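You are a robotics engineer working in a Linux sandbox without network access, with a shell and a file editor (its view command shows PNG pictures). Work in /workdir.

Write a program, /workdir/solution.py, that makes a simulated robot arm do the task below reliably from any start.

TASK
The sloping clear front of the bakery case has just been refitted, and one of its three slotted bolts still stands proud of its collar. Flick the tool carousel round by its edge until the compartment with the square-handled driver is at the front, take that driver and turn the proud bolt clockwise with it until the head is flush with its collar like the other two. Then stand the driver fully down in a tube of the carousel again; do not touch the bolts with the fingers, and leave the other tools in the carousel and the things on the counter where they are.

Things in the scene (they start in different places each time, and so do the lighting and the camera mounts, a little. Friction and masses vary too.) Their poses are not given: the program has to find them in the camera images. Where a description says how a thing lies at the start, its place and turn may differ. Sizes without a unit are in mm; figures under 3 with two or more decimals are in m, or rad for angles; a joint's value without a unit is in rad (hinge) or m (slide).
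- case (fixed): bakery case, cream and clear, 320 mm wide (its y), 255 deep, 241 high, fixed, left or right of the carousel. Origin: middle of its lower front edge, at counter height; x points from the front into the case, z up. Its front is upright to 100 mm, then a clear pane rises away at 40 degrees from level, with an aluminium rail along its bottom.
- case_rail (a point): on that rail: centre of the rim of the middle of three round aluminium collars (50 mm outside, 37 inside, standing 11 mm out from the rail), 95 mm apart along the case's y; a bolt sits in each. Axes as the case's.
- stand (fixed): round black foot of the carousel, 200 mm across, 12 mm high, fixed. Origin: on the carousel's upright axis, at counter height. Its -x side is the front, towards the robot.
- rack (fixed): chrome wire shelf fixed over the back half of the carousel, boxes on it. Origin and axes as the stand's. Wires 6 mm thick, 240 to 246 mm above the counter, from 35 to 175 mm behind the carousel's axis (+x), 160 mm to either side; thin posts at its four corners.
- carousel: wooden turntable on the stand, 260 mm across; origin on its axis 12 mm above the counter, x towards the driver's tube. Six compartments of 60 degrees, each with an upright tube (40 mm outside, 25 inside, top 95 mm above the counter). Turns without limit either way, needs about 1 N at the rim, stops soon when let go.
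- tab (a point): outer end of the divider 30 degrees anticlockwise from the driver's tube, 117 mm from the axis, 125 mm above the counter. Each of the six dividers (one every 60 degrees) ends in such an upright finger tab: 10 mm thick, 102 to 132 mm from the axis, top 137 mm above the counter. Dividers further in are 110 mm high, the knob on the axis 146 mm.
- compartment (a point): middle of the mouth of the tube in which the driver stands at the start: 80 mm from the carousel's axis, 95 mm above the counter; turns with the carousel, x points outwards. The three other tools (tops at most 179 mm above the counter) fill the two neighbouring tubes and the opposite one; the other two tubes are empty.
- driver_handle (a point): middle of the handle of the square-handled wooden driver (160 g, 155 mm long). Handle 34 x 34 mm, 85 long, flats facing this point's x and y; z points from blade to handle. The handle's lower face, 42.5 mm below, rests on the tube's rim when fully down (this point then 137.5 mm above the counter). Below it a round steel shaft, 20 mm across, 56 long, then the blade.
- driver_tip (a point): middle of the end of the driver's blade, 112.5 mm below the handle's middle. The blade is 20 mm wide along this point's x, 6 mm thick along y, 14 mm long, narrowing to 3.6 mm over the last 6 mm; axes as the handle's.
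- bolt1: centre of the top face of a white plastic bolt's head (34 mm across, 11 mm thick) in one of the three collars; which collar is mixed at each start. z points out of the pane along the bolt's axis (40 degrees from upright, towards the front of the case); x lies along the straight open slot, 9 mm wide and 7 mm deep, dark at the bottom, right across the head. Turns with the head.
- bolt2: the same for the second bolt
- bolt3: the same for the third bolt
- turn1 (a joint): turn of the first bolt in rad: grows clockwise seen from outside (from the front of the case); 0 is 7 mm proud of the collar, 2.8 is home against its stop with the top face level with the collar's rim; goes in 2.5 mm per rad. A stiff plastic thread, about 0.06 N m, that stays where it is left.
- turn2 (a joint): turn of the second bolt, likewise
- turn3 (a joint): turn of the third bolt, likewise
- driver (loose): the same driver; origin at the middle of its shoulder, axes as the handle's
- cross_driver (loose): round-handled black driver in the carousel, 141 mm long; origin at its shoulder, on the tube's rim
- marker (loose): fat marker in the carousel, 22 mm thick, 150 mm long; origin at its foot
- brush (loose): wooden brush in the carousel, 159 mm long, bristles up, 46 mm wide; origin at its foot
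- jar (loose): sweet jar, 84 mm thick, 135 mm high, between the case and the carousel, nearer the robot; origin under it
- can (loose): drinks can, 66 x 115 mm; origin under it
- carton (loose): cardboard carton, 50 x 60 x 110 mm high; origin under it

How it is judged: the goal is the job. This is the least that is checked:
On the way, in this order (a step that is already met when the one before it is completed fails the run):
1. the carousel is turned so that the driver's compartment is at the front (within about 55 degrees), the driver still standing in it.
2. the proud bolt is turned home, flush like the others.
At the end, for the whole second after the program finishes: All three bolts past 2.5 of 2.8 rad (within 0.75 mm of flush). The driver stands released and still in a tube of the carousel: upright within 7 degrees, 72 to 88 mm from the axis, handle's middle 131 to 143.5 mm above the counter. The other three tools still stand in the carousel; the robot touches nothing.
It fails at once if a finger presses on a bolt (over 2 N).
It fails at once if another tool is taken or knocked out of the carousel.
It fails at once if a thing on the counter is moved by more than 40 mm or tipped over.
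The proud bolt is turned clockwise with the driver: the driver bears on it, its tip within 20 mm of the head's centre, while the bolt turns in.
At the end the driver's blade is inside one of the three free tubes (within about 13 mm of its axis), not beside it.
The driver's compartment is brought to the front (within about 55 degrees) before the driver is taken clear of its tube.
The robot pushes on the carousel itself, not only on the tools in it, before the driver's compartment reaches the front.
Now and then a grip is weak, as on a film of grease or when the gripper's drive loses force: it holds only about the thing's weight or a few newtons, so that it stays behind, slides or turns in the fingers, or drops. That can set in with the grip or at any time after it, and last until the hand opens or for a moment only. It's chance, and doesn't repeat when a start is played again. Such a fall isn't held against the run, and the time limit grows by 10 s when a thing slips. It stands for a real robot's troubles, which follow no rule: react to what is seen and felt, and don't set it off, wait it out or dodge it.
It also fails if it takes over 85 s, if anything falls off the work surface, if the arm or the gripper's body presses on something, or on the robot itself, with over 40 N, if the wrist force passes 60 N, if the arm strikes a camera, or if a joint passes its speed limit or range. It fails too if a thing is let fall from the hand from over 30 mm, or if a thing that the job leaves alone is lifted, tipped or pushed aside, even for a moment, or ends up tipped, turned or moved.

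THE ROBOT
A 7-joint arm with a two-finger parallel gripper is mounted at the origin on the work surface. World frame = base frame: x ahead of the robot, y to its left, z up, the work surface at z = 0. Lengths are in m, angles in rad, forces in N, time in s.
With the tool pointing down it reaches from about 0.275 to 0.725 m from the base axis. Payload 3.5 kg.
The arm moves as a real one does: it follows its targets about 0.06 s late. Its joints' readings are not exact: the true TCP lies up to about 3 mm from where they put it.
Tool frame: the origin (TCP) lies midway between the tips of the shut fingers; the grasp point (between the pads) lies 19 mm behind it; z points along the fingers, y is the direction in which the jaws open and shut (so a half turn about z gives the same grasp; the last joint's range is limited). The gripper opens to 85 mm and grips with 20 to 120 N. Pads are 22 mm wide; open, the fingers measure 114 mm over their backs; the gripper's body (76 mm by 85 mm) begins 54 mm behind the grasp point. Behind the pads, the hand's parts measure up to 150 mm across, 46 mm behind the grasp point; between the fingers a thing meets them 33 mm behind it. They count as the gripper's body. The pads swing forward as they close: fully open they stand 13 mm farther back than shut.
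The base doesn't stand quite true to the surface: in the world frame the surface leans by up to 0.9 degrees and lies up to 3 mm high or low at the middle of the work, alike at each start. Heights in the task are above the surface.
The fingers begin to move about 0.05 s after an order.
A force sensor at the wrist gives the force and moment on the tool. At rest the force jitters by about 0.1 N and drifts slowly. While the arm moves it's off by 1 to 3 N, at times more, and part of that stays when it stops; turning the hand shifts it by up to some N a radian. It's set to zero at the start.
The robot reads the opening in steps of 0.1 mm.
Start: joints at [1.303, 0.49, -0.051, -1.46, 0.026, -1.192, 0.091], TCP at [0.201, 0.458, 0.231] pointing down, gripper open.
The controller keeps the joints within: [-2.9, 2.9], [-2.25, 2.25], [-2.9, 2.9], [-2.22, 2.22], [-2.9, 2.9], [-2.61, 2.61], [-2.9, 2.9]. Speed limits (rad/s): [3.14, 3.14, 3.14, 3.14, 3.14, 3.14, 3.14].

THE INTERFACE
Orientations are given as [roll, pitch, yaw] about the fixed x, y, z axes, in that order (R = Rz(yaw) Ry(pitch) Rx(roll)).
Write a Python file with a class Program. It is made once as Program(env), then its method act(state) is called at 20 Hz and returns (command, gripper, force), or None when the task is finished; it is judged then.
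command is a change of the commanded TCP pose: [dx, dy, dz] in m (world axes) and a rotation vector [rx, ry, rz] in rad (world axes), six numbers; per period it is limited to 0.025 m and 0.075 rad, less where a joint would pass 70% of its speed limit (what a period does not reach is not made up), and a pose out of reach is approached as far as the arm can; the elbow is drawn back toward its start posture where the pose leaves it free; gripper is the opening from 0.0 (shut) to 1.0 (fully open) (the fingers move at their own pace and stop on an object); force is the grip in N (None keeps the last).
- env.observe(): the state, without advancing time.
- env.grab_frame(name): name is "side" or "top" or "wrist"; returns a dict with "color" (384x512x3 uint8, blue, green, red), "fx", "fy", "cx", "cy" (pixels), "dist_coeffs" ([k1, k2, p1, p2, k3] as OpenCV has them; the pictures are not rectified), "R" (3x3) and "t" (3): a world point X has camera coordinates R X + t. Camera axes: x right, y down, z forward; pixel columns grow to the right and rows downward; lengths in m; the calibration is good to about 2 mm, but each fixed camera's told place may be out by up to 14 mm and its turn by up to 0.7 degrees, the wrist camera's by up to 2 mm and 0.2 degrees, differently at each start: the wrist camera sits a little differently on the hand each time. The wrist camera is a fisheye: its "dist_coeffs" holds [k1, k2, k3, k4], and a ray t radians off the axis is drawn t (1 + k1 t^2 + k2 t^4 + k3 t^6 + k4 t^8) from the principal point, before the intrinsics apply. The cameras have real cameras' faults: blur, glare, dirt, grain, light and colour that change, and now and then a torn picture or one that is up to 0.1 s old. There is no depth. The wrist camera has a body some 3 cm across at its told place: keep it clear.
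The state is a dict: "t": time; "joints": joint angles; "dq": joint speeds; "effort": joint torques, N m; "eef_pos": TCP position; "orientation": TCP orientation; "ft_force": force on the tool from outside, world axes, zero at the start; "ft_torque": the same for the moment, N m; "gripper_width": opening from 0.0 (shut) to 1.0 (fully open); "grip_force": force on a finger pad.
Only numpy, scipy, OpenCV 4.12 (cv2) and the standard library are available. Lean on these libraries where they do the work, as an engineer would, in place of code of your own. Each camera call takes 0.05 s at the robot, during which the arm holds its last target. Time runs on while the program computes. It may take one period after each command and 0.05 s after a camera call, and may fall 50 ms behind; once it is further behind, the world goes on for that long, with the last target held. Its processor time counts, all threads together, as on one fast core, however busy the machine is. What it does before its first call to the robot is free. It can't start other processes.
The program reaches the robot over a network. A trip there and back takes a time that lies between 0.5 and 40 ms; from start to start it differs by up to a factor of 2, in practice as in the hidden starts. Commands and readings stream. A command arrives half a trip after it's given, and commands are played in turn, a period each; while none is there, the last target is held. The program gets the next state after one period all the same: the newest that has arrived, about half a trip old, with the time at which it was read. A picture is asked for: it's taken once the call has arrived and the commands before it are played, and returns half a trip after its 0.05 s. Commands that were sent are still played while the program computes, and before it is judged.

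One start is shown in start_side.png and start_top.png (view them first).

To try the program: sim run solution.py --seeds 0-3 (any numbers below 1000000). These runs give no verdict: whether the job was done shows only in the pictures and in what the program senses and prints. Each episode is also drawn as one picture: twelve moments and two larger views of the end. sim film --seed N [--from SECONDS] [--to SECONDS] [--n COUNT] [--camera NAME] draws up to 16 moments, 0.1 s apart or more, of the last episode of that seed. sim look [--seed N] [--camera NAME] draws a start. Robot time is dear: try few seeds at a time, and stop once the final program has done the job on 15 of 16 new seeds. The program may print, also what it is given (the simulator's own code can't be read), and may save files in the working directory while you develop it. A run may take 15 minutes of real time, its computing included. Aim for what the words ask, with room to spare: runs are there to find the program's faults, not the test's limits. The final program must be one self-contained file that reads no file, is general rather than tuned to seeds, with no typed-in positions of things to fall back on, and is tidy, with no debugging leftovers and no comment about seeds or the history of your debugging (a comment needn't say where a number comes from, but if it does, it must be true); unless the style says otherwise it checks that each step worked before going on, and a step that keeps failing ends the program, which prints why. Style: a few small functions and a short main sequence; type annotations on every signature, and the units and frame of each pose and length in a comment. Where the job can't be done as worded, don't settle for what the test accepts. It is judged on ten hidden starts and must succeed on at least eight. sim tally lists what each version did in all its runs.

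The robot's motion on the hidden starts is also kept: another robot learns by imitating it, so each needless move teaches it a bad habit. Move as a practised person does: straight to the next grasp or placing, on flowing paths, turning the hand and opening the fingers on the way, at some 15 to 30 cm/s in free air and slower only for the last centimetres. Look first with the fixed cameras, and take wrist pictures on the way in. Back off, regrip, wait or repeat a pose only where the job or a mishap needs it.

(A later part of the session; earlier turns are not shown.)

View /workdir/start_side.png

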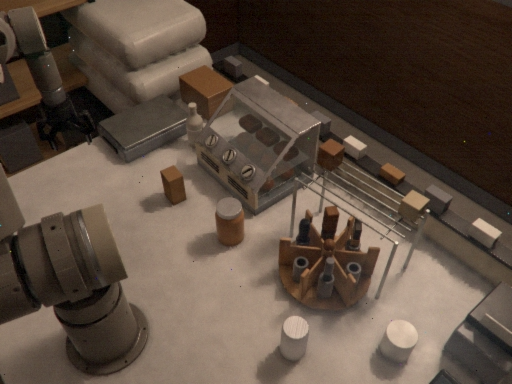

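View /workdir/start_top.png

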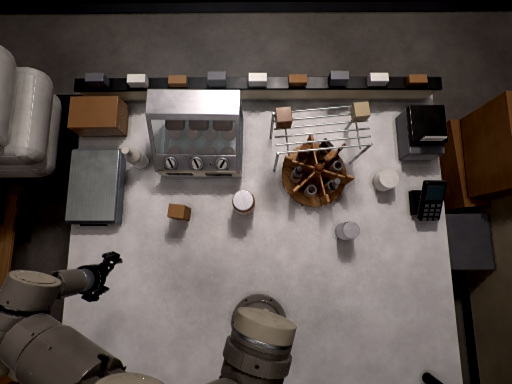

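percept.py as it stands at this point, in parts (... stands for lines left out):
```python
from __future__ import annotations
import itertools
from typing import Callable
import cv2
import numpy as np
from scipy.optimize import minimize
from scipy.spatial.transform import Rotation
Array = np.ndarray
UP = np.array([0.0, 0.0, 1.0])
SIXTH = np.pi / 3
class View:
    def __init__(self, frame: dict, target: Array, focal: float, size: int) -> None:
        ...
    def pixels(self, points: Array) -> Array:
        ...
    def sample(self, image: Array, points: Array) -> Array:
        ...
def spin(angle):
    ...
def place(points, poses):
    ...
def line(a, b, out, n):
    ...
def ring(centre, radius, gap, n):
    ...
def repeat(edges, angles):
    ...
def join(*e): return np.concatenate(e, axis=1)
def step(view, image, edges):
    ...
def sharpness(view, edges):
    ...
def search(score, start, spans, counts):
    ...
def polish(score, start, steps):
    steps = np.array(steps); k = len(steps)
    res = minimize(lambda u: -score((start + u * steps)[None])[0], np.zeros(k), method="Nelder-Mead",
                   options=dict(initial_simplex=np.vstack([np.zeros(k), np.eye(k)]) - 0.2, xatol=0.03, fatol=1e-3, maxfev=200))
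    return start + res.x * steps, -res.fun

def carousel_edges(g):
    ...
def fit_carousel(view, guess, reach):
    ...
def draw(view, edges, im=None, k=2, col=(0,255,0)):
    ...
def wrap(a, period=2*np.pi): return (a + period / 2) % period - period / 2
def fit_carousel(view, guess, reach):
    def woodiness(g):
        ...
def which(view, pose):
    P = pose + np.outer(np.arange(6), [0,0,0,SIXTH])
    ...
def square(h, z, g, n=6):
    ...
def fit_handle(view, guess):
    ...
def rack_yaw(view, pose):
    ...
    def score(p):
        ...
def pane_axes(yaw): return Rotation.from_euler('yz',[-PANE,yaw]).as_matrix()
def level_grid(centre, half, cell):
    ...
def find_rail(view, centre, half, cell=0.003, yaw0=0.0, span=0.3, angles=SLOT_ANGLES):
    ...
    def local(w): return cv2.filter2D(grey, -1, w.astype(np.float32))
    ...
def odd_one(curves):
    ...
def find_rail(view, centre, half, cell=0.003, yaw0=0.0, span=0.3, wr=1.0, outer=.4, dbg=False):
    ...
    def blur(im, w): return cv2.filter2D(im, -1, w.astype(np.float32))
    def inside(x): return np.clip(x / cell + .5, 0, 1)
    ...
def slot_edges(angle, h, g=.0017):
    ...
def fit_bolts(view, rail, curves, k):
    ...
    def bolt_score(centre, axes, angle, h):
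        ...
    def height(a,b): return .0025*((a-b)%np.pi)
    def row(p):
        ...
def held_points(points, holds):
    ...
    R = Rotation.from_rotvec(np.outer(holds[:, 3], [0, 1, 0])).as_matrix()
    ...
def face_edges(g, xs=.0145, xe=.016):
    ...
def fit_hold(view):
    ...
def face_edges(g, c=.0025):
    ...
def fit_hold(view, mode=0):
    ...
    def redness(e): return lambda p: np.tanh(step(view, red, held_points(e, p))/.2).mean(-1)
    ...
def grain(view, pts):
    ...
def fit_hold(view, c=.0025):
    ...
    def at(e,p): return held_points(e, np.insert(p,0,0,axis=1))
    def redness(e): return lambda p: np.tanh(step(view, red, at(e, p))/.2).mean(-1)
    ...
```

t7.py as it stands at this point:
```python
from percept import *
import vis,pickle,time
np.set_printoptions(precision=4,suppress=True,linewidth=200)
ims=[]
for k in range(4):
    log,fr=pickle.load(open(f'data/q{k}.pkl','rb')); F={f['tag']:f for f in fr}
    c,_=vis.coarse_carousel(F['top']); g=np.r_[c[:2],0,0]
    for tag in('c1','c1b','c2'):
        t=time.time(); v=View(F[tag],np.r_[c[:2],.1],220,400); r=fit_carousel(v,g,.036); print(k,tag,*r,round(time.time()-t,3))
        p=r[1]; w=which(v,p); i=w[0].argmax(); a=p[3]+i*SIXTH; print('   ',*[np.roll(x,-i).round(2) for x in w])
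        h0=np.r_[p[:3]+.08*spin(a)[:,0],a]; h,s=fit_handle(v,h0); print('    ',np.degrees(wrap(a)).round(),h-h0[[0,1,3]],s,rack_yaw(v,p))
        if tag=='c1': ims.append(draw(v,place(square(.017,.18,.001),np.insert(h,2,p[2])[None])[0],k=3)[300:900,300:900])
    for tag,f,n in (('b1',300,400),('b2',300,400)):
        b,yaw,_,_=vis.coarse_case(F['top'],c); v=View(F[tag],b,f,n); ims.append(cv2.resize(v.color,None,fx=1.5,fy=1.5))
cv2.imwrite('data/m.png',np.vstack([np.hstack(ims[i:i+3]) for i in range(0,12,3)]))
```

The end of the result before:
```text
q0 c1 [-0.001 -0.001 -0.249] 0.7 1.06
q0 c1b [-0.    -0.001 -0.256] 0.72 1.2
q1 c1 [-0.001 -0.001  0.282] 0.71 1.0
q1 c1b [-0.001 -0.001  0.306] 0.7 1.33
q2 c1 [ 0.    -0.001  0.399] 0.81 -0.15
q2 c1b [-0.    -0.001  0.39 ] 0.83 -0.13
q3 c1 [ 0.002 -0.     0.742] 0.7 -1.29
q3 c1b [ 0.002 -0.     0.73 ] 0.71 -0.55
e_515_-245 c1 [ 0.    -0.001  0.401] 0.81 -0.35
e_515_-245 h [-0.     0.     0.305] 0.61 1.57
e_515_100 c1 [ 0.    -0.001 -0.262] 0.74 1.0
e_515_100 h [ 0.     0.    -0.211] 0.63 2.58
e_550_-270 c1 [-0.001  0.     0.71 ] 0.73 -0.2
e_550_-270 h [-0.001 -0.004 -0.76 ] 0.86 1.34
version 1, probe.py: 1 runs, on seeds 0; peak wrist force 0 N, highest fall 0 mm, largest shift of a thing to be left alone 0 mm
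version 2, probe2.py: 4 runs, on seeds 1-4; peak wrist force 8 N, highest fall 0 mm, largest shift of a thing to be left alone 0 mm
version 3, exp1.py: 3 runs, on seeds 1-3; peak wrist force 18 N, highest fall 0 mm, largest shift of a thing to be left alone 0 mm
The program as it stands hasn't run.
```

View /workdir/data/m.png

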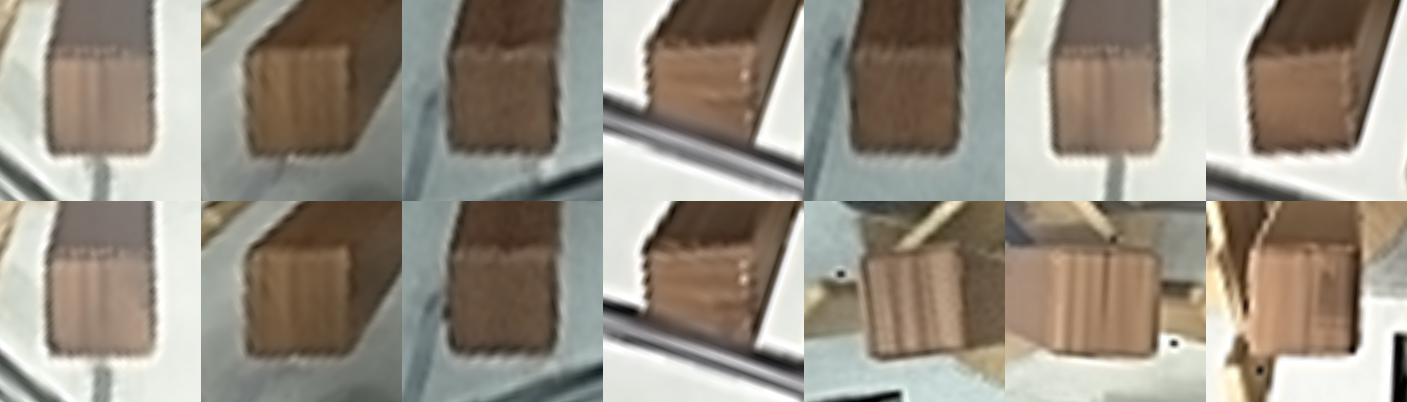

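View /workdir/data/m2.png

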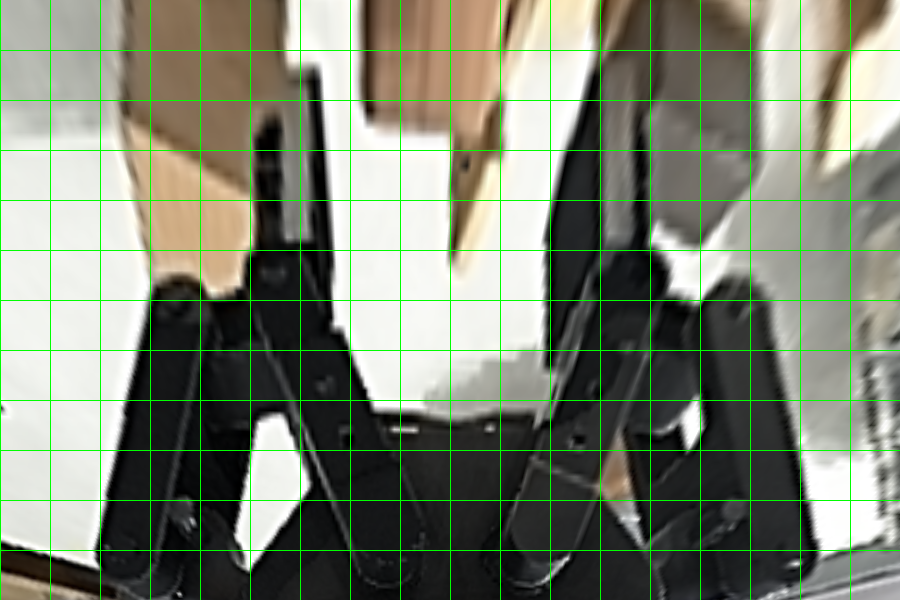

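```bash
cd /workdir; cat > solution.py <<'E'
"""Turn the tool carousel, take the square-handled driver, screw the proud bolt home, put the driver back.

Lengths are in m, angles in rad, forces in N, moments in N m, in the world frame unless a comment names another.
A "pose" is the TCP's [x, y, z, tilt x, tilt y, spin]: the hand points down with its camera towards the heading
`spin`, and is then tilted by the rotation vector (tilt x, tilt y, 0).
A "placing" is an upright thing's [x, y, z, yaw].
"Edges" are arrays (2, n, 3): n pairs of points, one just to either side of an outline.
"""
from __future__ import annotations

import itertools
from collections import deque
from dataclasses import dataclass
from typing import Any, Callable, Generator, Iterable, Sequence

import cv2
import numpy as np
from scipy.optimize import minimize
from scipy.spatial.transform import Rotation

Array = np.ndarray
Score = Callable[[Array], Array]            # candidates (m, k) -> their merits (m,)
Command = tuple[Array, float, float]
Motion = Generator[Command, None, Any]      # yields one command per period

UP = np.array([0.0, 0.0, 1.0])
PERIOD = 0.05                               # s
TRIES = 4

# Carousel frame: origin on its axis at counter height, x towards the driver's tube.
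SECTOR = np.pi / 3
TUBE_RADIUS, TUBE_TOP = 0.080, 0.095        # a tube's distance from the axis, height of its mouth
TAB_TOP, HANDLE_TOP = 0.137, 0.180          # heights
PUSH_RADIUS, PUSH_HEIGHT = 0.121, 0.119     # TCP while it pushes a tab
HOP_RADIUS, HOP_HEIGHT = 0.128, 0.163       # TCP while it passes over the tabs
CARRY_HEIGHT = 0.190                        # driver's tip while it passes over the tools and the counter's things
# Bearings about the carousel's axis, counted from the front.
FINGER_RANGE = np.radians(70)               # farther round, the hand would meet the rack
FINGER_LEAD = np.radians(7)                 # a pushed tab is this far ahead of the TCP
FINGER_GAP = np.radians(15)                 # the fingers come down this far behind a tab
FRONT = np.radians(20)                      # the driver counts as at the front within this

# Driver frame: origin on its axis between the pads, z towards the tip, x along the blade.
HANDLE_END, SHOULDER, SHAFT_END, TIP = -0.024, 0.061, 0.117, 0.131
HALF_HANDLE = 0.017
GRASP_POINT = -0.019                        # tool z
JAWS_OPEN, JAWS_EMPTY = 0.60, 0.28          # shares of the full opening; the handle takes 0.40
GRIP = 70.0

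# Pane frame: x up the slope, y along the rail, z out of the pane.
PANE_SLOPE = np.radians(40)
DRIVER_SLOPE = np.radians(32)               # a little more upright than the bolt: spares the elbow and the wrist
RAIL_HEIGHT = 0.131                         # collars' rims above the counter, measured with the wrist camera
BOLT_SPACING, SLOT_DEPTH = 0.095, 0.007
THREAD_LEAD = 0.0025                        # m per rad
SLOT_ANGLES = np.arange(18) * np.pi / 18    # about the pane's z, from its x
FLUSH = 0.15                                # a bolt with less turn than this left is home


class Failed(Exception):
    """A step cannot be done."""


class Slipped(Exception):
    """The driver has shifted in the fingers."""


class Dropped(Exception):
    """The driver is no longer between the fingers."""


# ---------------------------------------------------------------- geometry

def wrap(angle: Any, period: float = 2 * np.pi) -> Any:
    return (angle + period / 2) % period - period / 2


def nearest(angle: float, wanted: float, period: float) -> float:
    """The angle, give or take whole periods, that is closest to the wanted one."""
    return wanted + wrap(angle - wanted, period)


def heading(yaw: float) -> Array:
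    return np.array([np.cos(yaw), np.sin(yaw), 0.0])


def about(axis: Sequence[float], angles: Any) -> Array:
    """Rotation matrices about one axis."""
    return Rotation.from_rotvec(np.multiply.outer(angles, axis)).as_matrix()


def pane_axes(yaw: float, slope: float = PANE_SLOPE) -> Array:
    """Axes (columns) of the pane of a case that is turned by `yaw`."""
    return Rotation.from_euler("yz", [-slope, yaw]).as_matrix()


def attitude(pose: Array) -> Rotation:
    return Rotation.from_rotvec([pose[3], pose[4], 0]) * Rotation.from_euler("xz", [np.pi, pose[5]])


def to_pose(position: Array, turn: Rotation, near_spin: float) -> Array:
    tilt = Rotation.align_vectors([turn.apply(UP)], [-UP])[0]
    x, y, _ = (tilt.inv() * turn).apply([1, 0, 0])
    return np.r_[position, tilt.as_rotvec()[:2], nearest(np.arctan2(y, x), near_spin, 2 * np.pi)]


def difference(pose: Array, base: Array) -> Array:
    """Shift and rotation vector that lead from `base` to `pose`."""
    return np.r_[pose[:3] - base[:3], (attitude(pose) * attitude(base).inv()).as_rotvec()]


def transform(points: Array, turns: Array, shifts: Array) -> Array:
    """Points (..., 3) under each of m rigid motions: (m, ..., 3)."""
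    moved = points.reshape(-1, 3) @ turns.transpose(0, 2, 1) + shifts[:, None]
    return moved.reshape((len(shifts),) + points.shape)


def place(points: Array, placings: Array) -> Array:
    return transform(points, about(UP, placings[:, 3]), placings[:, :3])


def tube_placing(carousel: Array) -> Array:
    """The driver's tube at counter height."""
    return carousel + np.r_[TUBE_RADIUS * heading(carousel[3]), 0]


def level_grid(centre: Array, half: Sequence[float], cell: float) -> Array:
    """Points (rows, columns, 3) of a level rectangle; rows run through x, columns through y."""
    x, y = np.meshgrid(*(np.arange(-h, h + cell / 2, cell) for h in half), indexing="ij")
    return centre + np.stack([x, y, 0 * x], -1)


def line(start: Sequence[float], end: Sequence[float], outwards: Sequence[float], count: int) -> Array:
    """Edges along a line; the first point of each pair is the inner one."""
    return np.linspace(start, end, count) + np.multiply.outer([-1, 1], outwards)[:, None]


def ring(centre: Sequence[float], radius: float, gap: float, count: int) -> Array:
    """Edges round a circle about z; a negative gap swaps inner and outer."""
    spokes = about(UP, np.arange(count) * 2 * np.pi / count)[:, :, 0]
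    return np.multiply.outer([radius - gap, radius + gap], spokes) + centre


def join(*edges: Array) -> Array:
    return np.concatenate(edges, axis=1)


def repeat(edges: Array, angles: Iterable[float]) -> Array:
    return join(*(edges @ about(UP, angle).T for angle in angles))


# ---------------------------------------------------------------- pictures

class View:
    """A camera frame redrawn as a pinhole picture aimed at `target` (focal length and size in pixels)."""

    def __init__(self, frame: dict, target: Array, focal: float, size: int) -> None:
        R, t, distortion = frame["R"], frame["t"], np.asarray(frame["dist_coeffs"], float)
        lens = cv2.fisheye if len(distortion) == 4 else cv2
        camera = np.array([[frame["fx"], 0, frame["cx"]], [0, frame["fy"], frame["cy"]], [0, 0, 1]])
        pinhole = np.array([[focal, 0, size / 2], [0, focal, size / 2], [0, 0, 1]])
        aim = Rotation.align_vectors([UP], [R @ target + t])[0].as_matrix()
        maps = lens.initUndistortRectifyMap(camera, distortion, aim, pinhole, (size, size), cv2.CV_32FC1)
        colour = cv2.remap(frame["color"], *maps, cv2.INTER_CUBIC).astype(np.float32)
        self.tone = np.log(cv2.GaussianBlur(colour, (0, 0), 0.8) + 20)    # logs: contrasts don't depend on exposure
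        blue, green, red = cv2.split(self.tone)
        self.grey, self.brown, self.red = (blue + green + red) / 3, red - blue, red - green
        self.projection = pinhole @ aim @ np.column_stack([R, t])
        self.eye = -R.T @ t

    def sample(self, image: Array, points: Array) -> Array:
        pixels = cv2.perspectiveTransform(points.reshape(-1, points.shape[-2], 3).astype(np.float32), self.projection)
        values = cv2.remap(image, pixels, None, cv2.INTER_LINEAR, borderMode=cv2.BORDER_REPLICATE)
        return values.reshape(points.shape[:-1] + image.shape[2:])

    def contrast(self, image: Array, edges: Array, scale: float) -> Array:
        """How much higher the image is inside than outside each of m sets of edges, -1 to 1."""
        values = self.sample(image, edges)
        return np.tanh((values[:, 0] - values[:, 1]) / scale).mean(-1)

    def sharpness(self, edges: Array) -> Array:
        """How much the colour changes across each of m sets of edges, either way, 0 to 1."""
        values = self.sample(self.tone, edges)
        step = values[:, 0] - values[:, 1]
        step -= 0.6 * step.mean(-1, keepdims=True)      # hue counts for more than shading
        return np.tanh(np.linalg.norm(step, axis=-1) / 0.25).mean(-1)


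def search(score: Score, centre: Array, spans: Sequence[float], counts: Sequence[int]) -> Array:
    """The best candidate on a grid of centre +- spans."""
    grid = centre + np.array(list(itertools.product(*(np.linspace(-s, s, n) for s, n in zip(spans, counts)))))
    return grid[score(grid).argmax()]


def polish(score: Score, start: Array, steps: Sequence[float]) -> tuple[Array, float]:
    """The best candidate near `start`, and its merit."""
    n = len(steps)
    options = dict(initial_simplex=np.eye(n + 1, n) - 0.2, xatol=0.03, fatol=1e-3, maxfev=160)
    best = minimize(lambda u: -score((start + u * steps)[None])[0], np.zeros(n), method="Nelder-Mead", options=options)
    return start + best.x * steps, -best.fun


def correlate(image: Array, kernel: Array) -> Array:
    return cv2.filter2D(image, -1, kernel.astype(np.float32))


# ---------------------------------------------------------------- finding the carousel

def spot_carousel(top: dict) -> Array:
    """Rough placing of the carousel: the most disc-like brown patch within reach in the top picture."""
    cell, middle = 0.005, np.array([0.47, 0, 0.04])     # the middle of the reach ahead, just above the turntable
    view, grid = View(top, middle, 320, 360), level_grid(middle, (0.32, 0.6), cell)
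    brown = view.sample(view.brown, grid)
    radius = np.linalg.norm(level_grid(0 * UP, (0.16, 0.16), cell), axis=-1)
    disc, around = radius < 0.13, (radius > 0.135) & (radius < 0.16)
    match = correlate(np.clip((brown - np.median(brown)) / 0.25, 0, 1), disc / disc.sum() - around / around.sum())
    match[np.linalg.norm(grid, axis=-1) > 0.75] = 0
    if match.max() < 0.35:
        raise Failed("no carousel in the top picture")
    return np.r_[grid.reshape(-1, 3)[match.argmax(), :2], 0, 0]


def carousel_edges(gap: float) -> Array:
    """Tab tops and tube rims in the carousel frame, wood on the inner side."""
    tab = join(line([0.132, -0.003, TAB_TOP], [0.132, 0.003, TAB_TOP], [gap, 0, 0], 3),
               *(line([0.106, y, TAB_TOP], [0.130, y, TAB_TOP], [0, np.sign(y) * gap, 0], 4) for y in (-0.005, 0.005)))
    rim = ring([TUBE_RADIUS, 0, TUBE_TOP], 0.020, -gap, 10)
    return repeat(join(repeat(tab, [SECTOR / 2]), rim), SECTOR * np.arange(6))


def fit_carousel(view: View, guess: Array, span: float) -> Array:
    """Placing of the carousel within `span` of the guess, and within half a sector of its yaw."""
    def wooden(gap: float) -> Score:
        edges = join(carousel_edges(gap), ring([0, 0, 0.024], 0.13, gap, 36))
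        return lambda p: view.contrast(view.brown, place(edges, p), 0.4)

    count = round(span / 0.003) + 1
    placing = search(wooden(0.005), guess, (span, span, 0, 0.49), (count, count, 1, 15))
    placing = search(wooden(0.003), placing, (0.004, 0.004, 0, 0.04), (5, 5, 1, 5))
    mouths = repeat(ring([TUBE_RADIUS, 0, TUBE_TOP], 0.0125, 0.0015, 8), SECTOR * np.arange(6))
    edges = join(carousel_edges(0.0015), mouths)
    placing, merit = polish(lambda p: view.sharpness(place(edges, p)), placing, (0.0015, 0.0015, -0.004, 0.015))
    if merit < 0.25:
        raise Failed("the carousel is not clear in the wrist picture")
    return placing


def face_driver(view: View, carousel: Array) -> Array:
    """The placing turned to the tube that has a reddish handle above it and two empty tubes 120 degrees away."""
    turned = carousel + np.outer(np.arange(6), [0, 0, 0, SECTOR])
    core = np.array(list(itertools.product((0.073, 0.087), (-0.007, 0.007), (0.15, 0.16, 0.17, 0.178))))
    red = np.median(view.sample(view.red, place(core, turned)), axis=-1)
    empty = -view.contrast(view.grey, place(ring([TUBE_RADIUS, 0, TUBE_TOP], 0.0115, 0.0045, 16), turned), 0.4)
    return turned[np.argmax(8 * red - empty + np.roll(empty, 2) + np.roll(empty, -2))]


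def fit_rack_yaw(view: View, carousel: Array) -> float:
    """Yaw of the stand, from the rack's front wire, which is darker than the counter behind it."""
    wire = np.linspace([0.035, -0.15, 0.243], [0.035, 0.15, 0.243], 40)     # stand frame
    edges = join(*(np.array([wire, wire + [dx, 0, 0]]) for dx in (-0.007, 0.007)))
    return search(lambda p: -view.contrast(view.grey, place(edges, p), 1.0),
                  np.r_[carousel[:3], 0], (0.004, 0, 0, 0.3), (5, 1, 1, 61))[3]


def fit_handle(view: View, carousel: Array) -> tuple[Array, bool]:
    """Placing of the standing driver, its yaw along the blade, and whether it does stand fully down in its tube."""
    def at(p: Array) -> Array:
        return np.insert(p, 2, carousel[2], axis=-1)

    def outlined(p: Array) -> Array:
        return view.sharpness(place(edges, at(p)))

    side = line([HALF_HANDLE, -0.013, HANDLE_TOP], [HALF_HANDLE, 0.013, HANDLE_TOP], [0.0015, 0, 0], 6)
    edges = repeat(side, np.arange(4) * np.pi / 2)
    rough = search(outlined, tube_placing(carousel)[[0, 1, 3]], (0.005, 0.005, 0.74), (7, 7, 17))
    best, merit = polish(outlined, rough, (0.001, 0.001, 0.05))
    placing = at(best)
    face = place(level_grid(HANDLE_TOP * UP, (0.012, 0.012), 0.0015), placing[None])[0]
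    # The grain on the handle's end runs parallel to the blade, which itself is hidden in the tube.
    along, across = (np.abs(np.diff(np.median(view.sample(view.grey, face), axis), 2)).mean() for axis in (0, 1))
    placing[3] += np.pi / 2 * (across > 1.6 * along)
    redness = np.median(view.sample(view.red, face)) - np.median(view.red)
    return placing, merit > 0.45 and redness > 0.03


# ---------------------------------------------------------------- finding the bolts

def bolt_maps(view: View, grid: Array, cell: float, yaw: float) -> tuple[Array, Array]:
    """On a level grid: the match of a slotted head at each of SLOT_ANGLES, and that of a round collar."""
    def inside(margin: Array) -> Array:
        return np.clip(margin / cell + 0.5, 0, 1)

    grey, axes, ray = view.sample(view.grey, grid), pane_axes(yaw), grid.mean((0, 1)) - view.eye
    offsets = level_grid(0 * UP, [round(0.033 / cell) * cell] * 2, cell)
    on_pane = (offsets - np.multiply.outer(offsets @ axes[:, 2], ray / (ray @ axes[:, 2]))) @ axes
    x, y = on_pane[..., 0], on_pane[..., 1]
    radius = np.hypot(x, y)
    window = inside(0.022 - radius) / inside(0.022 - radius).sum()
    spread = np.sqrt(np.maximum(correlate(grey ** 2, window) - correlate(grey, window) ** 2, 0) + 0.03 ** 2)
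    slotted = []
    for angle in SLOT_ANGLES:
        head = inside(0.017 - radius) * (0.4 - inside(0.0045 - np.abs(y * np.cos(angle) - x * np.sin(angle))))
        head -= (head * window).sum()
        slotted.append(correlate(grey, head * window / np.sqrt((head ** 2 * window).sum())) / spread)
    # Gradients as complex numbers of twice their angle, so that dark and bright rings match alike.
    slope, radial = ((gx + 1j * gy) ** 2 for gx, gy in (np.gradient(grey), np.gradient(radius)))
    slope /= np.abs(slope) + 0.03 ** 2
    radial = np.exp(1j * np.angle(radial)) * inside(0.028 - radius) * inside(radius - 0.015)
    radial /= np.abs(radial).sum()
    return np.array(slotted), correlate(slope.real, radial.real) + correlate(slope.imag, radial.imag)


def find_rail(view: View, guess: Array, spans: Sequence[float], cell: float) -> tuple[Array, Array]:
    """Placing of the middle collar within (x, y, yaw) spans of the guess, and each bolt's match at SLOT_ANGLES."""
    grid = level_grid(guess[:3], (spans[0] + 0.03, spans[1] + BOLT_SPACING + 0.01), cell)
    slotted, collared = bolt_maps(view, grid, cell, guess[3])
    single = slotted.max(0) + collared
    loose = cv2.dilate(single, np.ones((3, 3)))
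    allowed = (np.abs(grid - guess[:3])[..., :2] <= spans[:2]).all(-1)
    rows = []
    for yaw in guess[3] + np.arange(-spans[2], spans[2] + 0.01, 0.03):
        stride = np.rint(heading(yaw + np.pi / 2)[:2] * BOLT_SPACING / cell).astype(int)
        match = allowed * (single + np.roll(loose, stride, (0, 1)) + np.roll(loose, -stride, (0, 1))) / 3
        rows.append((match.max(), yaw, np.unravel_index(match.argmax(), match.shape), stride))
    merit, yaw, middle, stride = max(rows, key=lambda row: row[0])
    if merit < 0.55:
        raise Failed("the bolts are not clear in the picture")
    cells = (np.clip(middle + k * stride, 2, None) for k in (-1, 0, 1))
    return np.r_[grid[middle], yaw], np.array([slotted[:, i - 2:i + 3, j - 2:j + 3].max((1, 2)) for i, j in cells])


def odd_one_out(matches: Array) -> int:
    """Index of the proud bolt: the slots of the two that are home lie alike."""
    return int(np.argmax([(matches.sum(0) - own).max() + own.max() for own in matches]))


@dataclass
class Bolt:
    rail: Array         # placing of the middle collar's rim
    index: int          # which collar, counted along the case's y
    slot: float         # angle of its slot about the pane's z
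    home: float         # the same for the bolts that are home

    @property
    def turn_left(self) -> float:
        return (self.slot - self.home + FLUSH) % np.pi - FLUSH

    @property
    def head(self) -> Array:
        """Centre of the head's top face."""
        return self.rail[:3] + pane_axes(self.rail[3]) @ [0, (self.index - 1) * BOLT_SPACING,
                                                          THREAD_LEAD * self.turn_left]


def read_slots(rail: Array, matches: Array, index: int) -> Bolt:
    return Bolt(rail, index, SLOT_ANGLES[matches[index].argmax()], SLOT_ANGLES[(matches.sum(0) - matches[index]).argmax()])


def fit_bolt(view: View, rough: Bolt) -> Bolt:
    """Sharpen the rough bolt: the whole row gives range, yaw and home angle, then the bolt alone its centre."""
    ray = rough.rail[:3] - view.eye
    basis = np.vstack([pane_axes(rough.rail[3]).T[:2], ray / np.linalg.norm(ray)])
    slot = repeat(line([-0.013, 0.0045, -0.002], [0.013, 0.0045, -0.002], [0, 0.0017, 0], 9), [0, np.pi])
    head, collar = ring(0 * UP, 0.017, 0.0013, 20), ring(0 * UP, 0.025, 0.0013, 20)

    def merit(p: Array, which: Array) -> Array:
        """p: shift of the rail along `basis`, its yaw, the home angle, the slot's angle."""
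        bolt = Bolt(np.r_[rough.rail[:3] + p[:3] @ basis, p[3]], rough.index, p[5], p[4])
        axes, proud = pane_axes(p[3]), which == bolt.index
        rims = bolt.rail[:3] + np.outer(which - 1, BOLT_SPACING * axes[:, 1])
        tops, turns = np.where(proud[:, None], bolt.head, rims), axes @ about(UP, np.where(proud, p[5], p[4]))
        circles = np.concatenate([transform(head, turns, tops), transform(collar, turns, rims)])
        return (view.sharpness(circles).mean() - view.contrast(view.grey, transform(slot, turns, tops), 0.4).mean())[None]

    row, _ = polish(lambda p: merit(p[0], np.arange(3)), np.r_[0, 0, 0, rough.rail[3], rough.home, rough.slot],
                    (0.002, 0.002, 0.005, 0.02, 0.1, 0.1))
    own, _ = polish(lambda p: merit(np.r_[p[0, :2], row[2:5], p[0, 2]], np.array([rough.index])), row[[0, 1, 5]],
                    (0.001, 0.001, 0.05))
    return Bolt(np.r_[rough.rail[:3] + np.r_[own[:2], row[2]] @ basis, row[3]], rough.index, own[2], row[4])


# ---------------------------------------------------------------- seeing the hand

def fit_fingertips(view: View) -> Array:
    """How far from their true place (tool frame) the shut fingertips appear: the error of the camera's told place."""
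    x, half, gap = 0.008, 0.007, 0.001      # the tips' outline as the camera sees it, in the tool frame
    edges = join(line([x, -0.005, 0], [x, 0.005, 0], [gap, 0, 0], 8),
                 *(line([x, y, -0.0045], [x, y, -0.001], [0, np.sign(y) * gap, 0], 4) for y in (-half, half)))
    return search(lambda p: -view.contrast(view.grey, place(edges, p), 1.0),
                  np.zeros(4), (0.003, 0.003, 0, 0), (25, 25, 1, 1))[:3]


def in_hand(points: Array, holds: Array) -> Array:
    """Driver-frame points in the tool frame. A hold is [slide along tool z, pitch about tool y]."""
    return transform(points, about([0, 1, 0], holds[:, 1]), np.outer(GRASP_POINT + holds[:, 0], UP))


def handle_edges(gap: float) -> Array:
    """The held handle's outline as the wrist camera sees it (driver frame); its edges are rounded."""
    h, a, end = HALF_HANDLE, HALF_HANDLE - 0.004, HANDLE_END
    return join(*(line([a, y, end + 0.008], [a, y, SHOULDER - 0.005], [0, np.sign(y) * gap, 0], 12) for y in (-h, h)),
                *(line([-a, y, end + 0.004], [a, y, end + 0.004], [0, np.sign(y) * gap, 0], 7) for y in (-h, h)),
                line([h, -0.012, SHOULDER - 0.004], [h, 0.012, SHOULDER - 0.004], [1.4 * gap, 0, 0], 14),
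                line([0.001 - h, -0.012, end + 0.001], [0.001 - h, 0.012, end + 0.001], [-gap, 0, 0], 10))


def hold_merit(views: Sequence[View]) -> Score:
    shaft = ring([0, 0, SHAFT_END], 0.010, 0.0015, 48)
    shaft = shaft[:, (shaft[0, :, 0] > 0.002) & (np.abs(shaft[0, :, 1]) > 0.003)]
    outline, handle = join(handle_edges(0.001), shaft, shaft), handle_edges(0.0015)
    return lambda p: np.mean([view.sharpness(in_hand(outline, p)) + view.contrast(view.red, in_hand(handle, p), 0.2)
                              for view in views], axis=0)


def find_hold(view: View) -> tuple[Array, float]:
    """The hold that one picture shows, however far the driver has slipped, and its merit."""
    edges = handle_edges(0.003)
    rough = search(lambda p: view.contrast(view.red, in_hand(edges, p), 0.2), np.array([0.009, 0]), (0.021, 0.6), (15, 31))
    return polish(hold_merit([view]), rough, (0.002, 0.03))


# ---------------------------------------------------------------- the robot

class Robot:
    """Moves along a smoothed trail of goals, takes pictures and keeps track of how the driver is held."""

    SMOOTHING = np.hanning(10)[1:-1] / np.hanning(10).sum()
    TURN_SPEED = 1.25       # rad/s

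    def __init__(self, env: Any) -> None:
        self.env, self.state = env, env.observe()
        self.goal = self.pose(self.state["orientation"][2])
        self.trail = np.tile(self.goal, (len(self.SMOOTHING), 1))
        self.sent = deque([self.goal] * 5, maxlen=5)    # the latest poses commanded
        self.error = np.zeros(6)                        # of the arm against those, its lag allowed for
        self.correcting = True                          # off while the driver is in a slot or a tube
        self.jaws = 1.0
        self.hold: Array | None = None
        self.hold_views: list[View] = []
        frame = env.grab_frame("wrist")
        self.mount = {"R": frame["R"] @ attitude(self.goal).as_matrix(), "t": frame["t"] + frame["R"] @ self.goal[:3]}
        self.mount_error = np.zeros(3)                  # camera frame

    def pose(self, near_spin: float) -> Array:
        return to_pose(self.state["eef_pos"], Rotation.from_euler("xyz", self.state["orientation"]), near_spin)

    def tick(self) -> Command:
        if self.hold is not None and self.state["gripper_width"] < JAWS_EMPTY:
            self.hold = None
            raise Dropped
        if np.linalg.norm(self.state["ft_force"]) > 40:
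            raise Failed("the hand has run into something")
        self.trail = np.vstack([self.trail[1:], self.goal])
        command, measured = self.SMOOTHING @ self.trail, self.pose(self.goal[5])
        lagging = np.linspace(self.sent[-2], self.sent[-4], 9)
        self.error = difference(lagging[np.linalg.norm((lagging - measured) * [5, 5, 5, 1, 1, 1], axis=1).argmin()], measured)
        change = difference(command, self.sent[-1]) + 0.1 * self.correcting * self.error
        self.sent.append(command)
        return change, self.jaws, GRIP

    def straying(self) -> bool:
        return np.linalg.norm(self.error[:3]) > 0.015 or np.linalg.norm(self.error[3:]) > 0.1

    def skip_to(self, pose: Array) -> None:
        """Make `pose` the next command, without smoothing."""
        self.goal = self.trail[:] = pose

    def route(self, pose: Array, speed: float) -> Array:
        change = pose - self.goal
        duration = max(np.linalg.norm(change[:3]) / speed, np.linalg.norm(change[3:]) / self.TURN_SPEED, PERIOD)
        return np.linspace(self.goal, pose, int(np.ceil(duration / PERIOD - 1e-6)) + 1)[1:]

    def move(self, pose: Array, speed: float = 0.28) -> Motion:
        """Head for the pose (speed in m/s). Returns before the arm is there, so that moves flow into each other."""
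        for self.goal in self.route(pose, speed):
            yield self.tick()
            if self.straying():
                yield self.tick()

    def settle(self, periods: int = 10) -> Motion:
        for _ in range(periods):
            yield self.tick()
        for _ in range(40):
            if not self.straying():
                return
            yield self.tick()
        raise Failed("the arm cannot reach its pose")

    def feel(self, legs: Sequence[tuple[Array, float]], inwards: Array) -> Motion:
        """Follow (pose, speed) legs until something pushes back against `inwards`; returns whether it did."""
        rest = self.state["ft_force"]
        for pose, speed in [*legs, *[(legs[-1][0], 1.0)] * len(self.trail)]:
            for self.goal in self.route(pose, speed):
                yield self.tick()
                if (rest - self.state["ft_force"]) @ inwards > 5:
                    self.skip_to(self.sent[-4])
                    return True
        return False

    def picture(self) -> dict:
        frame = self.env.grab_frame("wrist")
        return frame | {"t": frame["t"] + self.mount_error}

    def hand_view(self, frame: dict) -> View:
        """The wrist picture in the tool frame."""
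        return View(frame | self.mount | {"t": self.mount["t"] + self.mount_error}, GRASP_POINT * UP, 300, 240)

    def calibrate(self, frame: dict) -> dict:
        """Correct the camera's place from a picture of the shut fingers; returns that picture, corrected."""
        correction = self.mount["R"] @ fit_fingertips(self.hand_view(frame))
        self.mount_error = self.mount_error + correction
        return frame | {"t": frame["t"] + correction}

    def slipped(self, frame: dict) -> bool:
        """Update the hold from a wrist picture; returns whether the driver has shifted since the last one."""
        view = self.hand_view(frame)
        seen, merit = find_hold(view)
        moved = (np.abs(seen - self.hold) > [0.007, 0.08]).any()
        if moved and merit > polish(hold_merit([view]), self.hold, (0.001, 0.01))[1] * 0 + hold_merit([view])(self.hold[None])[0] + 0.2:
            self.hold, self.hold_views = seen, [view]
            return True
        self.hold_views = self.hold_views[-2:] + [view]
        self.hold = polish(hold_merit(self.hold_views), self.hold, (0.002, 0.015))[0]
        return False

    def holding_tip(self, tip: Array, tilt: Array, spin: float) -> Array:
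        """The pose that puts the driver's tip at `tip`, the driver itself being tilted and spun as a pose is."""
        turn = attitude(np.r_[tip, tilt, spin]) * Rotation.from_rotvec([0, -self.hold[1], 0])
        return to_pose(tip - turn.apply(in_hand(TIP * UP, self.hold[None])[0]), turn, spin)

    def tip(self) -> Array:
        """Where the last command puts the driver's tip."""
        return self.sent[-1][:3] + attitude(self.sent[-1]).apply(in_hand(TIP * UP, self.hold[None])[0])


@dataclass
class Scene:
    carousel: Array             # placing
    bolt: Bolt
    stand_yaw: float = 0.0
    blade: float = 0.0          # yaw of the standing driver's blade in the carousel frame
    bolt_home: bool = False

    @property
    def bearing(self) -> float:
        """Angle of the driver's tube from the front."""
        return wrap(self.carousel[3] - self.stand_yaw - np.pi)


def carousel_view(frame: dict, scene: Scene) -> View:
    return View(frame, scene.carousel[:3] + 0.1 * UP, 220, 400)


def retake(robot: Robot, read: Callable[[dict], Any]) -> Any:
    """What `read` makes of a wrist picture; a spoilt picture is taken again."""
    for _ in range(TRIES - 1):
        try:
            return read(robot.picture())
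        except Failed:
            continue
    return read(robot.picture())


# ---------------------------------------------------------------- the steps

def survey(env: Any) -> Scene:
    """Rough places of the carousel and the proud bolt, from the top camera."""
    for attempt in range(TRIES):
        try:
            top = env.grab_frame("top")
            carousel = spot_carousel(top)
            beside = np.array([carousel[0], carousel[1] - np.sign(carousel[1]) * 0.46, RAIL_HEIGHT, 0])
            rail, matches = find_rail(View(top, beside[:3], 400, 260), beside, (0.15, 0.13, 0.24), 0.003)
            return Scene(carousel, read_slots(rail, matches, odd_one_out(matches)))
        except Failed:
            if attempt == TRIES - 1:
                raise


def approach_carousel(robot: Robot, scene: Scene) -> Motion:
    """Come up to the carousel's front with shut fingers and look under the rack for the driver."""
    def read(frame: dict) -> None:
        view = carousel_view(robot.calibrate(frame), scene)
        scene.carousel = face_driver(view, fit_carousel(view, scene.carousel, 0.036))
        scene.stand_yaw = fit_rack_yaw(view, scene.carousel)
        scene.blade = fit_handle(view, scene.carousel)[0][3] - scene.carousel[3]

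    robot.jaws = 0.0
    yield from robot.move(np.r_[scene.carousel[:3] + [-0.165, 0, 0.21], 0, 0, 0])
    yield from robot.settle()
    retake(robot, read)


def flick(robot: Robot, scene: Scene) -> Motion:
    """Push tabs along the front of the carousel, in one stroke or two, until the driver is at the front."""
    way = -np.sign(scene.bearing)       # below, bearings count positive in the direction of the push

    def finger(bearing: float, radius: float, height: float) -> Array:
        yaw = scene.stand_yaw + way * bearing
        return np.r_[scene.carousel[:3] - radius * heading(yaw) + height * UP, 0, 0, yaw]

    def arc(start: float, end: float, radius: float, height: float) -> Motion:
        steps = int(np.ceil(abs(end - start) / (Robot.TURN_SPEED * PERIOD)))
        for bearing in np.linspace(start, end, steps + 1):
            yield from robot.move(finger(bearing, radius, height), 0.25)

    robot.jaws, last_tab, at = 0.0, FINGER_RANGE + FINGER_LEAD, None
    while way * scene.bearing < -FRONT:
        to_go = -way * scene.bearing
        tabs = np.sort(wrap(SECTOR * (np.arange(6) + 0.5) - to_go))
        tabs = tabs[tabs > FINGER_GAP - FINGER_RANGE]
        enough = tabs[last_tab - tabs > to_go - FRONT]
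        tab = enough[-1] if len(enough) else tabs[0]
        push, start = min(to_go, last_tab - tab), tab - FINGER_GAP
        yield from arc(start if at is None else at, start, HOP_RADIUS, HOP_HEIGHT)
        yield from robot.move(finger(start, PUSH_RADIUS, PUSH_HEIGHT), 0.16)
        at = tab + push - FINGER_LEAD
        yield from arc(start, at, PUSH_RADIUS, PUSH_HEIGHT)
        yield from robot.settle(2)
        scene.carousel[3] += way * push
        at -= FINGER_GAP
    if at is not None:
        yield from robot.move(finger(at, HOP_RADIUS, HANDLE_TOP + 0.025), 0.25)


def grasp_spin(scene: Scene) -> float:
    """The spin that lays the blade along the tool's x, the camera over the carousel."""
    return nearest(scene.carousel[3] + scene.blade, scene.stand_yaw + scene.bearing, np.pi)


def look_at_driver(robot: Robot, scene: Scene) -> tuple[Array, bool]:
    def read(frame: dict) -> tuple[Array, bool]:
        view = carousel_view(frame, scene)
        scene.carousel = fit_carousel(view, scene.carousel, 0.006)
        return fit_handle(view, scene.carousel)

    for _ in range(TRIES):
        placing, standing = retake(robot, read)
        if standing:
            break
    return placing, standing


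def take_driver(robot: Robot, scene: Scene) -> Motion:
    """Grasp the standing driver from above and lift it clear."""
    robot.jaws, robot.correcting = JAWS_OPEN, True
    yield from robot.move(np.r_[tube_placing(scene.carousel)[:3] + (HANDLE_TOP + 0.028) * UP, 0, 0, grasp_spin(scene)])
    yield from robot.settle()
    placing, standing = look_at_driver(robot, scene)
    if not standing:
        raise Failed("the driver is not standing in its tube")
    if abs(scene.bearing) > 2 * FRONT:
        raise Failed("the carousel has not followed the fingers")
    scene.blade = placing[3] - scene.carousel[3]
    grasp = np.r_[placing[:3] + (HANDLE_TOP + HANDLE_END + GRASP_POINT) * UP, 0, 0, grasp_spin(scene)]
    yield from robot.move(grasp + np.r_[0.053 * UP, 0, 0, 0], 0.15)
    yield from robot.move(grasp, 0.15)
    yield from robot.settle(7)
    robot.jaws, robot.correcting = 0.0, False
    for _ in range(20):
        yield robot.tick()
        if robot.state["grip_force"] > 0.7 * GRIP:
            break
    robot.hold, robot.hold_views = np.zeros(2), []
    yield from robot.move(grasp + np.r_[0.08 * UP, 0, 0, 0], 0.2)
    if robot.slipped(robot.picture()):
        robot.skip_to(robot.sent[-1])
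        raise Slipped
    yield from robot.move(grasp + np.r_[(CARRY_HEIGHT - TUBE_TOP + TIP - SHOULDER) * UP, 0, 0, 0], 0.25)
    robot.correcting = True


def at_bolt(robot: Robot, bolt: Bolt, out: float, spin: float, aside: Array | float = 0.0) -> Array:
    """The pose with the driver's tip `out` from the head's top face along the bolt's axis, shifted by `aside`."""
    axes = pane_axes(bolt.rail[3])
    return robot.holding_tip(bolt.head + out * axes[:, 2] + aside, -DRIVER_SLOPE * axes[:2, 1], spin)


def before_bolt(robot: Robot, bolt: Bolt, spin: float) -> Array:
    """The pose from which the camera sees the bolt past the driver."""
    return at_bolt(robot, bolt, 0.055, spin, -0.012 * pane_axes(bolt.rail[3]) @ heading(spin - bolt.rail[3]))


def slot_spin(bolt: Bolt) -> float:
    """The spin that lays the blade along the slot and centres the coming turn in the last joint's range."""
    x, y, _ = bolt.head + 0.47 * pane_axes(bolt.rail[3], DRIVER_SLOPE)[:, 2]    # the wrist
    return nearest(bolt.rail[3] + bolt.slot, 1.4 * np.arctan2(y, x) + bolt.turn_left / 2 + 0.1, np.pi)


def waypoint(carousel_end: Array, case_end: Array) -> Array:
    """A pose between the two that keeps the hand high and upright for long, and so the wrist away from the base."""
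    return carousel_end + (case_end - carousel_end) * [0.65, 0.65, 0, 0.4, 0.4, 0.65]


def look_at_bolt(robot: Robot, scene: Scene) -> bool:
    """Update the bolt and the hold; returns whether the driver has slipped."""
    def read(frame: dict) -> bool:
        view = View(frame, scene.bolt.rail[:3], 240, 300)
        rail, matches = find_rail(view, scene.bolt.rail, (0.04, 0.04, 0.06), 0.0025)
        scene.bolt = fit_bolt(view, read_slots(rail, matches, scene.bolt.index))
        return robot.slipped(frame)

    return retake(robot, read)


def turn_bolt(robot: Robot, bolt: Bolt, spin: float) -> Motion:
    """Turn clockwise, leaning lightly on the bolt, until its stop is felt; returns the spin reached."""
    axis = pane_axes(bolt.rail[3], DRIVER_SLOPE)[:, 2]
    rest = robot.state["ft_force"]
    if not (yield from robot.feel([(at_bolt(robot, bolt, 0.010, spin), 0.12), (at_bolt(robot, bolt, 0.001, spin), 0.03),
                                   (at_bolt(robot, bolt, -0.018, spin), 0.015)], -axis)):
        return spin
    robot.correcting = False
    entry = (robot.goal - at_bolt(robot, bolt, 0, spin))[:3] @ pane_axes(bolt.rail[3])[:, 2]
    rest_torque, turned, rate, out, aside = robot.state["ft_torque"], 0.0, 0.0, entry, np.zeros(3)
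    # The extra quarter turn lets a blade that has landed across the slot drop into it.
    while turned < bolt.turn_left + np.pi / 2 + 0.5 and not robot.straying():
        if (robot.state["ft_torque"] - rest_torque) @ axis > 0.22:
            break
        rate = min(rate + 0.25, np.clip(3 * (bolt.turn_left + 0.15 - turned), 0.4, Robot.TURN_SPEED))
        turned += rate * PERIOD
        force = robot.state["ft_force"] - rest
        sideways = force - (force @ axis) * axis
        aside = np.clip(aside + 6e-5 * (sideways - np.clip(sideways, -3, 3)), -0.004, 0.004)
        out += np.clip(5e-5 * (force @ axis - 5), -0.0004, 0.0005) - THREAD_LEAD * rate * PERIOD
        out = np.clip(out, -SLOT_DEPTH - THREAD_LEAD * bolt.turn_left - 0.012,
                      entry + 0.002 - THREAD_LEAD * min(turned, bolt.turn_left))
        robot.skip_to(at_bolt(robot, bolt, out, spin - turned, aside))
        yield robot.tick()
    spin -= turned - 0.12       # ease the blade off the slot's walls
    yield from robot.move(at_bolt(robot, bolt, out + 0.001, spin, aside))
    yield from robot.move(at_bolt(robot, bolt, out + 0.02, spin, aside), 0.1)
    robot.correcting = True
    return spin


def drive_bolt(robot: Robot, scene: Scene) -> Motion:
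    """Carry the driver to the proud bolt and turn that until a picture shows it home."""
    spin = slot_spin(scene.bolt)
    start, via = robot.goal, waypoint(robot.goal, before_bolt(robot, scene.bolt, spin))
    yield from robot.move(via)
    if robot.slipped(robot.picture()):
        raise Slipped
    for _ in range(TRIES + 1):
        yield from robot.move(before_bolt(robot, scene.bolt, spin), 0.22)
        yield from robot.settle()
        slipped = look_at_bolt(robot, scene)
        scene.bolt_home = scene.bolt.turn_left < FLUSH
        if scene.bolt_home:
            return
        if slipped:
            raise Slipped
        entry_spin = slot_spin(scene.bolt)
        if abs(wrap(entry_spin - spin, np.pi)) < 0.4 and abs(entry_spin - spin) < np.pi:
            entry_spin = nearest(entry_spin, spin, np.pi)
        spin = yield from turn_bolt(robot, scene.bolt, entry_spin)
    raise Failed("the bolt does not go home")


def put_back(robot: Robot, scene: Scene) -> Motion:
    """Stand the driver in its tube, let go and rise."""
    def over_tube(height: float, aside: Array | float = 0.0) -> Array:
        return robot.holding_tip(tube_placing(scene.carousel)[:3] + height * UP + aside, np.zeros(2), spin)

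    def read(frame: dict) -> None:
        scene.carousel = fit_carousel(carousel_view(frame, scene), scene.carousel, 0.006)
        robot.slipped(frame)

    inwards = scene.stand_yaw + scene.bearing
    spin, seated = np.clip(robot.goal[5], inwards - 0.7, inwards + 0.7), TUBE_TOP - (TIP - SHOULDER)
    if np.linalg.norm((robot.tip() - tube_placing(scene.carousel)[:3])[:2]) > 0.03:
        yield from robot.move(waypoint(over_tube(CARRY_HEIGHT), robot.goal), 0.25)
        yield from robot.move(over_tube(CARRY_HEIGHT))
    if robot.tip()[2] - scene.carousel[2] > TUBE_TOP:
        robot.correcting = True
        yield from robot.move(over_tube(TUBE_TOP + 0.03), 0.2)
        yield from robot.settle()
        retake(robot, read)
    else:
        spin = robot.goal[5]
    around = [0.0035 * k * heading(spin + angle) for k in (1, 2) for angle in np.radians([0, 180, 60, 240, 120, 300])]
    for aside in [0.0, *around]:
        legs = [(TUBE_TOP + 0.006, 0.1), (TUBE_TOP - 0.020, 0.02), (seated + 0.008, 0.12), (seated - 0.012, 0.02)]
        height = robot.tip()[2] - scene.carousel[2]
        yield from robot.feel([(over_tube(z, aside), speed) for z, speed in legs if z < height or z == legs[0][0]], -UP)
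        if robot.tip()[2] - scene.carousel[2] < seated + 0.02:
            break
        yield from robot.move(over_tube(TUBE_TOP + 0.006, aside), 0.08)
    else:
        raise Failed("the driver does not go into its tube")
    robot.hold, robot.jaws, robot.correcting = None, JAWS_OPEN, False
    scene.blade = spin - scene.carousel[3]
    yield from robot.settle(5)
    yield from robot.move(np.r_[robot.goal[:2], scene.carousel[2] + HANDLE_TOP + 0.028, robot.goal[3:]], 0.2)


def job(robot: Robot) -> Motion:
    scene = survey(robot.env)
    yield from approach_carousel(robot, scene)
    yield from flick(robot, scene)
    for _ in range(TRIES):
        try:
            yield from take_driver(robot, scene)
            if not scene.bolt_home:
                yield from drive_bolt(robot, scene)
        except Slipped:
            print("the driver has slipped in the fingers: standing it in its tube to take it anew")
        except Dropped:
            print("the driver has left the fingers")
            robot.skip_to(robot.sent[-1])
            continue
        yield from put_back(robot, scene)
        if scene.bolt_home:
            yield from robot.settle()
            if not look_at_driver(robot, scene)[1]:
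                raise Failed("the driver is not standing in its tube")
            print("done: the bolt is home and the driver stands in its tube")
            return
    raise Failed("the driver keeps slipping")


class Program:
    def __init__(self, env: Any) -> None:
        self.robot = Robot(env)
        self.motion = job(self.robot)

    def act(self, state: dict) -> Command | None:
        self.robot.state = state
        try:
            return next(self.motion, None)
        except (Failed, Dropped) as reason:
            print(f"stopped: {reason}")
            return None
E
cat > hook.py <<'E'

# ---- development logging
import pickle as _pk, sys as _sys, time as _time, traceback as _tb
np.set_printoptions(precision=4,suppress=True,linewidth=200)
_LOG=dict(ticks=[],frames=[],calls=[])
_P=Program
def _trace(name):
    f=globals()[name]
    def g(*a,**k):
        r=f(*a,**k); _LOG['calls'].append((_NOW[0],name,pickle_copy(r))); return r
    globals()[name]=g
def pickle_copy(r): return vars(r).copy() if hasattr(r,'rail') else _pk.loads(_pk.dumps(r))
_NOW=[0]
for _n in ('spot_carousel','fit_carousel','face_driver','fit_rack_yaw','fit_handle','fit_bolt','fit_fingertips','find_hold','odd_one_out','polish'): _trace(_n)
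class _Env:
    def __init__(s,e): s.e=e
    def observe(s): return s.e.observe()
    def grab_frame(s,n):
        f=s.e.grab_frame(n); _LOG['frames'].append(dict(f,name=n,time=_NOW[0])); return f
class Program(_P):
    def __init__(s,env): super().__init__(_Env(env))
    def act(s,st):
        _NOW[0]=st['t']
        try: r=super().act(st)
        except Exception: _tb.print_exc(file=_sys.stdout); r=None
        g=s.motion; names=[]
        while g is not None and hasattr(g,'gi_code'): names.append(g.gi_code.co_name); g=g.gi_yieldfrom
        rb=s.robot
        _LOG['ticks'].append((st,rb.sent[-1].copy(),None if rb.hold is None else rb.hold.copy(),'/'.join(names[1:]),rb.error.copy(),rb.jaws))
        if r is None or len(_LOG['ticks'])%200==0:
            c=[x[2] for x in _LOG['calls'] if x[1]=='spot_carousel'][0]; _LOG['mount']=(rb.mount,rb.mount_error)
            name=f'r_{c[0]*1000:.0f}_{c[1]*1000:.0f}_{int(_LOG["frames"][1]["color"].mean())}'
            _pk.dump(_LOG,open(f'/workdir/data/{name}.pkl','wb'))
            if r is None: print(name)
        return r
E
cat solution.py hook.py > dev.py; sim run dev.py --seeds 1-3
```

```text
seed 1: ran (26.78 s)
  peaks (forces smoothed over 0.04 s; joint_speed as a share of its limit): {'wrist_N': 16.58, 'joint_speed': 0.46}
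  printed:
    done: the bolt is home and the driver stands in its tube
    r_515_-245_128
seed 2: ran (25.03 s)
  peaks (forces smoothed over 0.04 s; joint_speed as a share of its limit): {'wrist_N': 20.97, 'joint_speed': 0.46}
  printed:
    done: the bolt is home and the driver stands in its tube
    r_515_100_90
seed 3: ran (27.33 s)
  peaks (forces smoothed over 0.04 s; joint_speed as a share of its limit): {'wrist_N': 50.7, 'joint_speed': 0.45}
  printed:
    stopped: the hand has run into something
    r_550_-270_105
seed 1 drawn, picture: /workdir/pics/film_11_1.png
seed 2 drawn, picture: /workdir/pics/film_11_2.png
seed 3 drawn, picture: /workdir/pics/film_11_3.png
3 run
```

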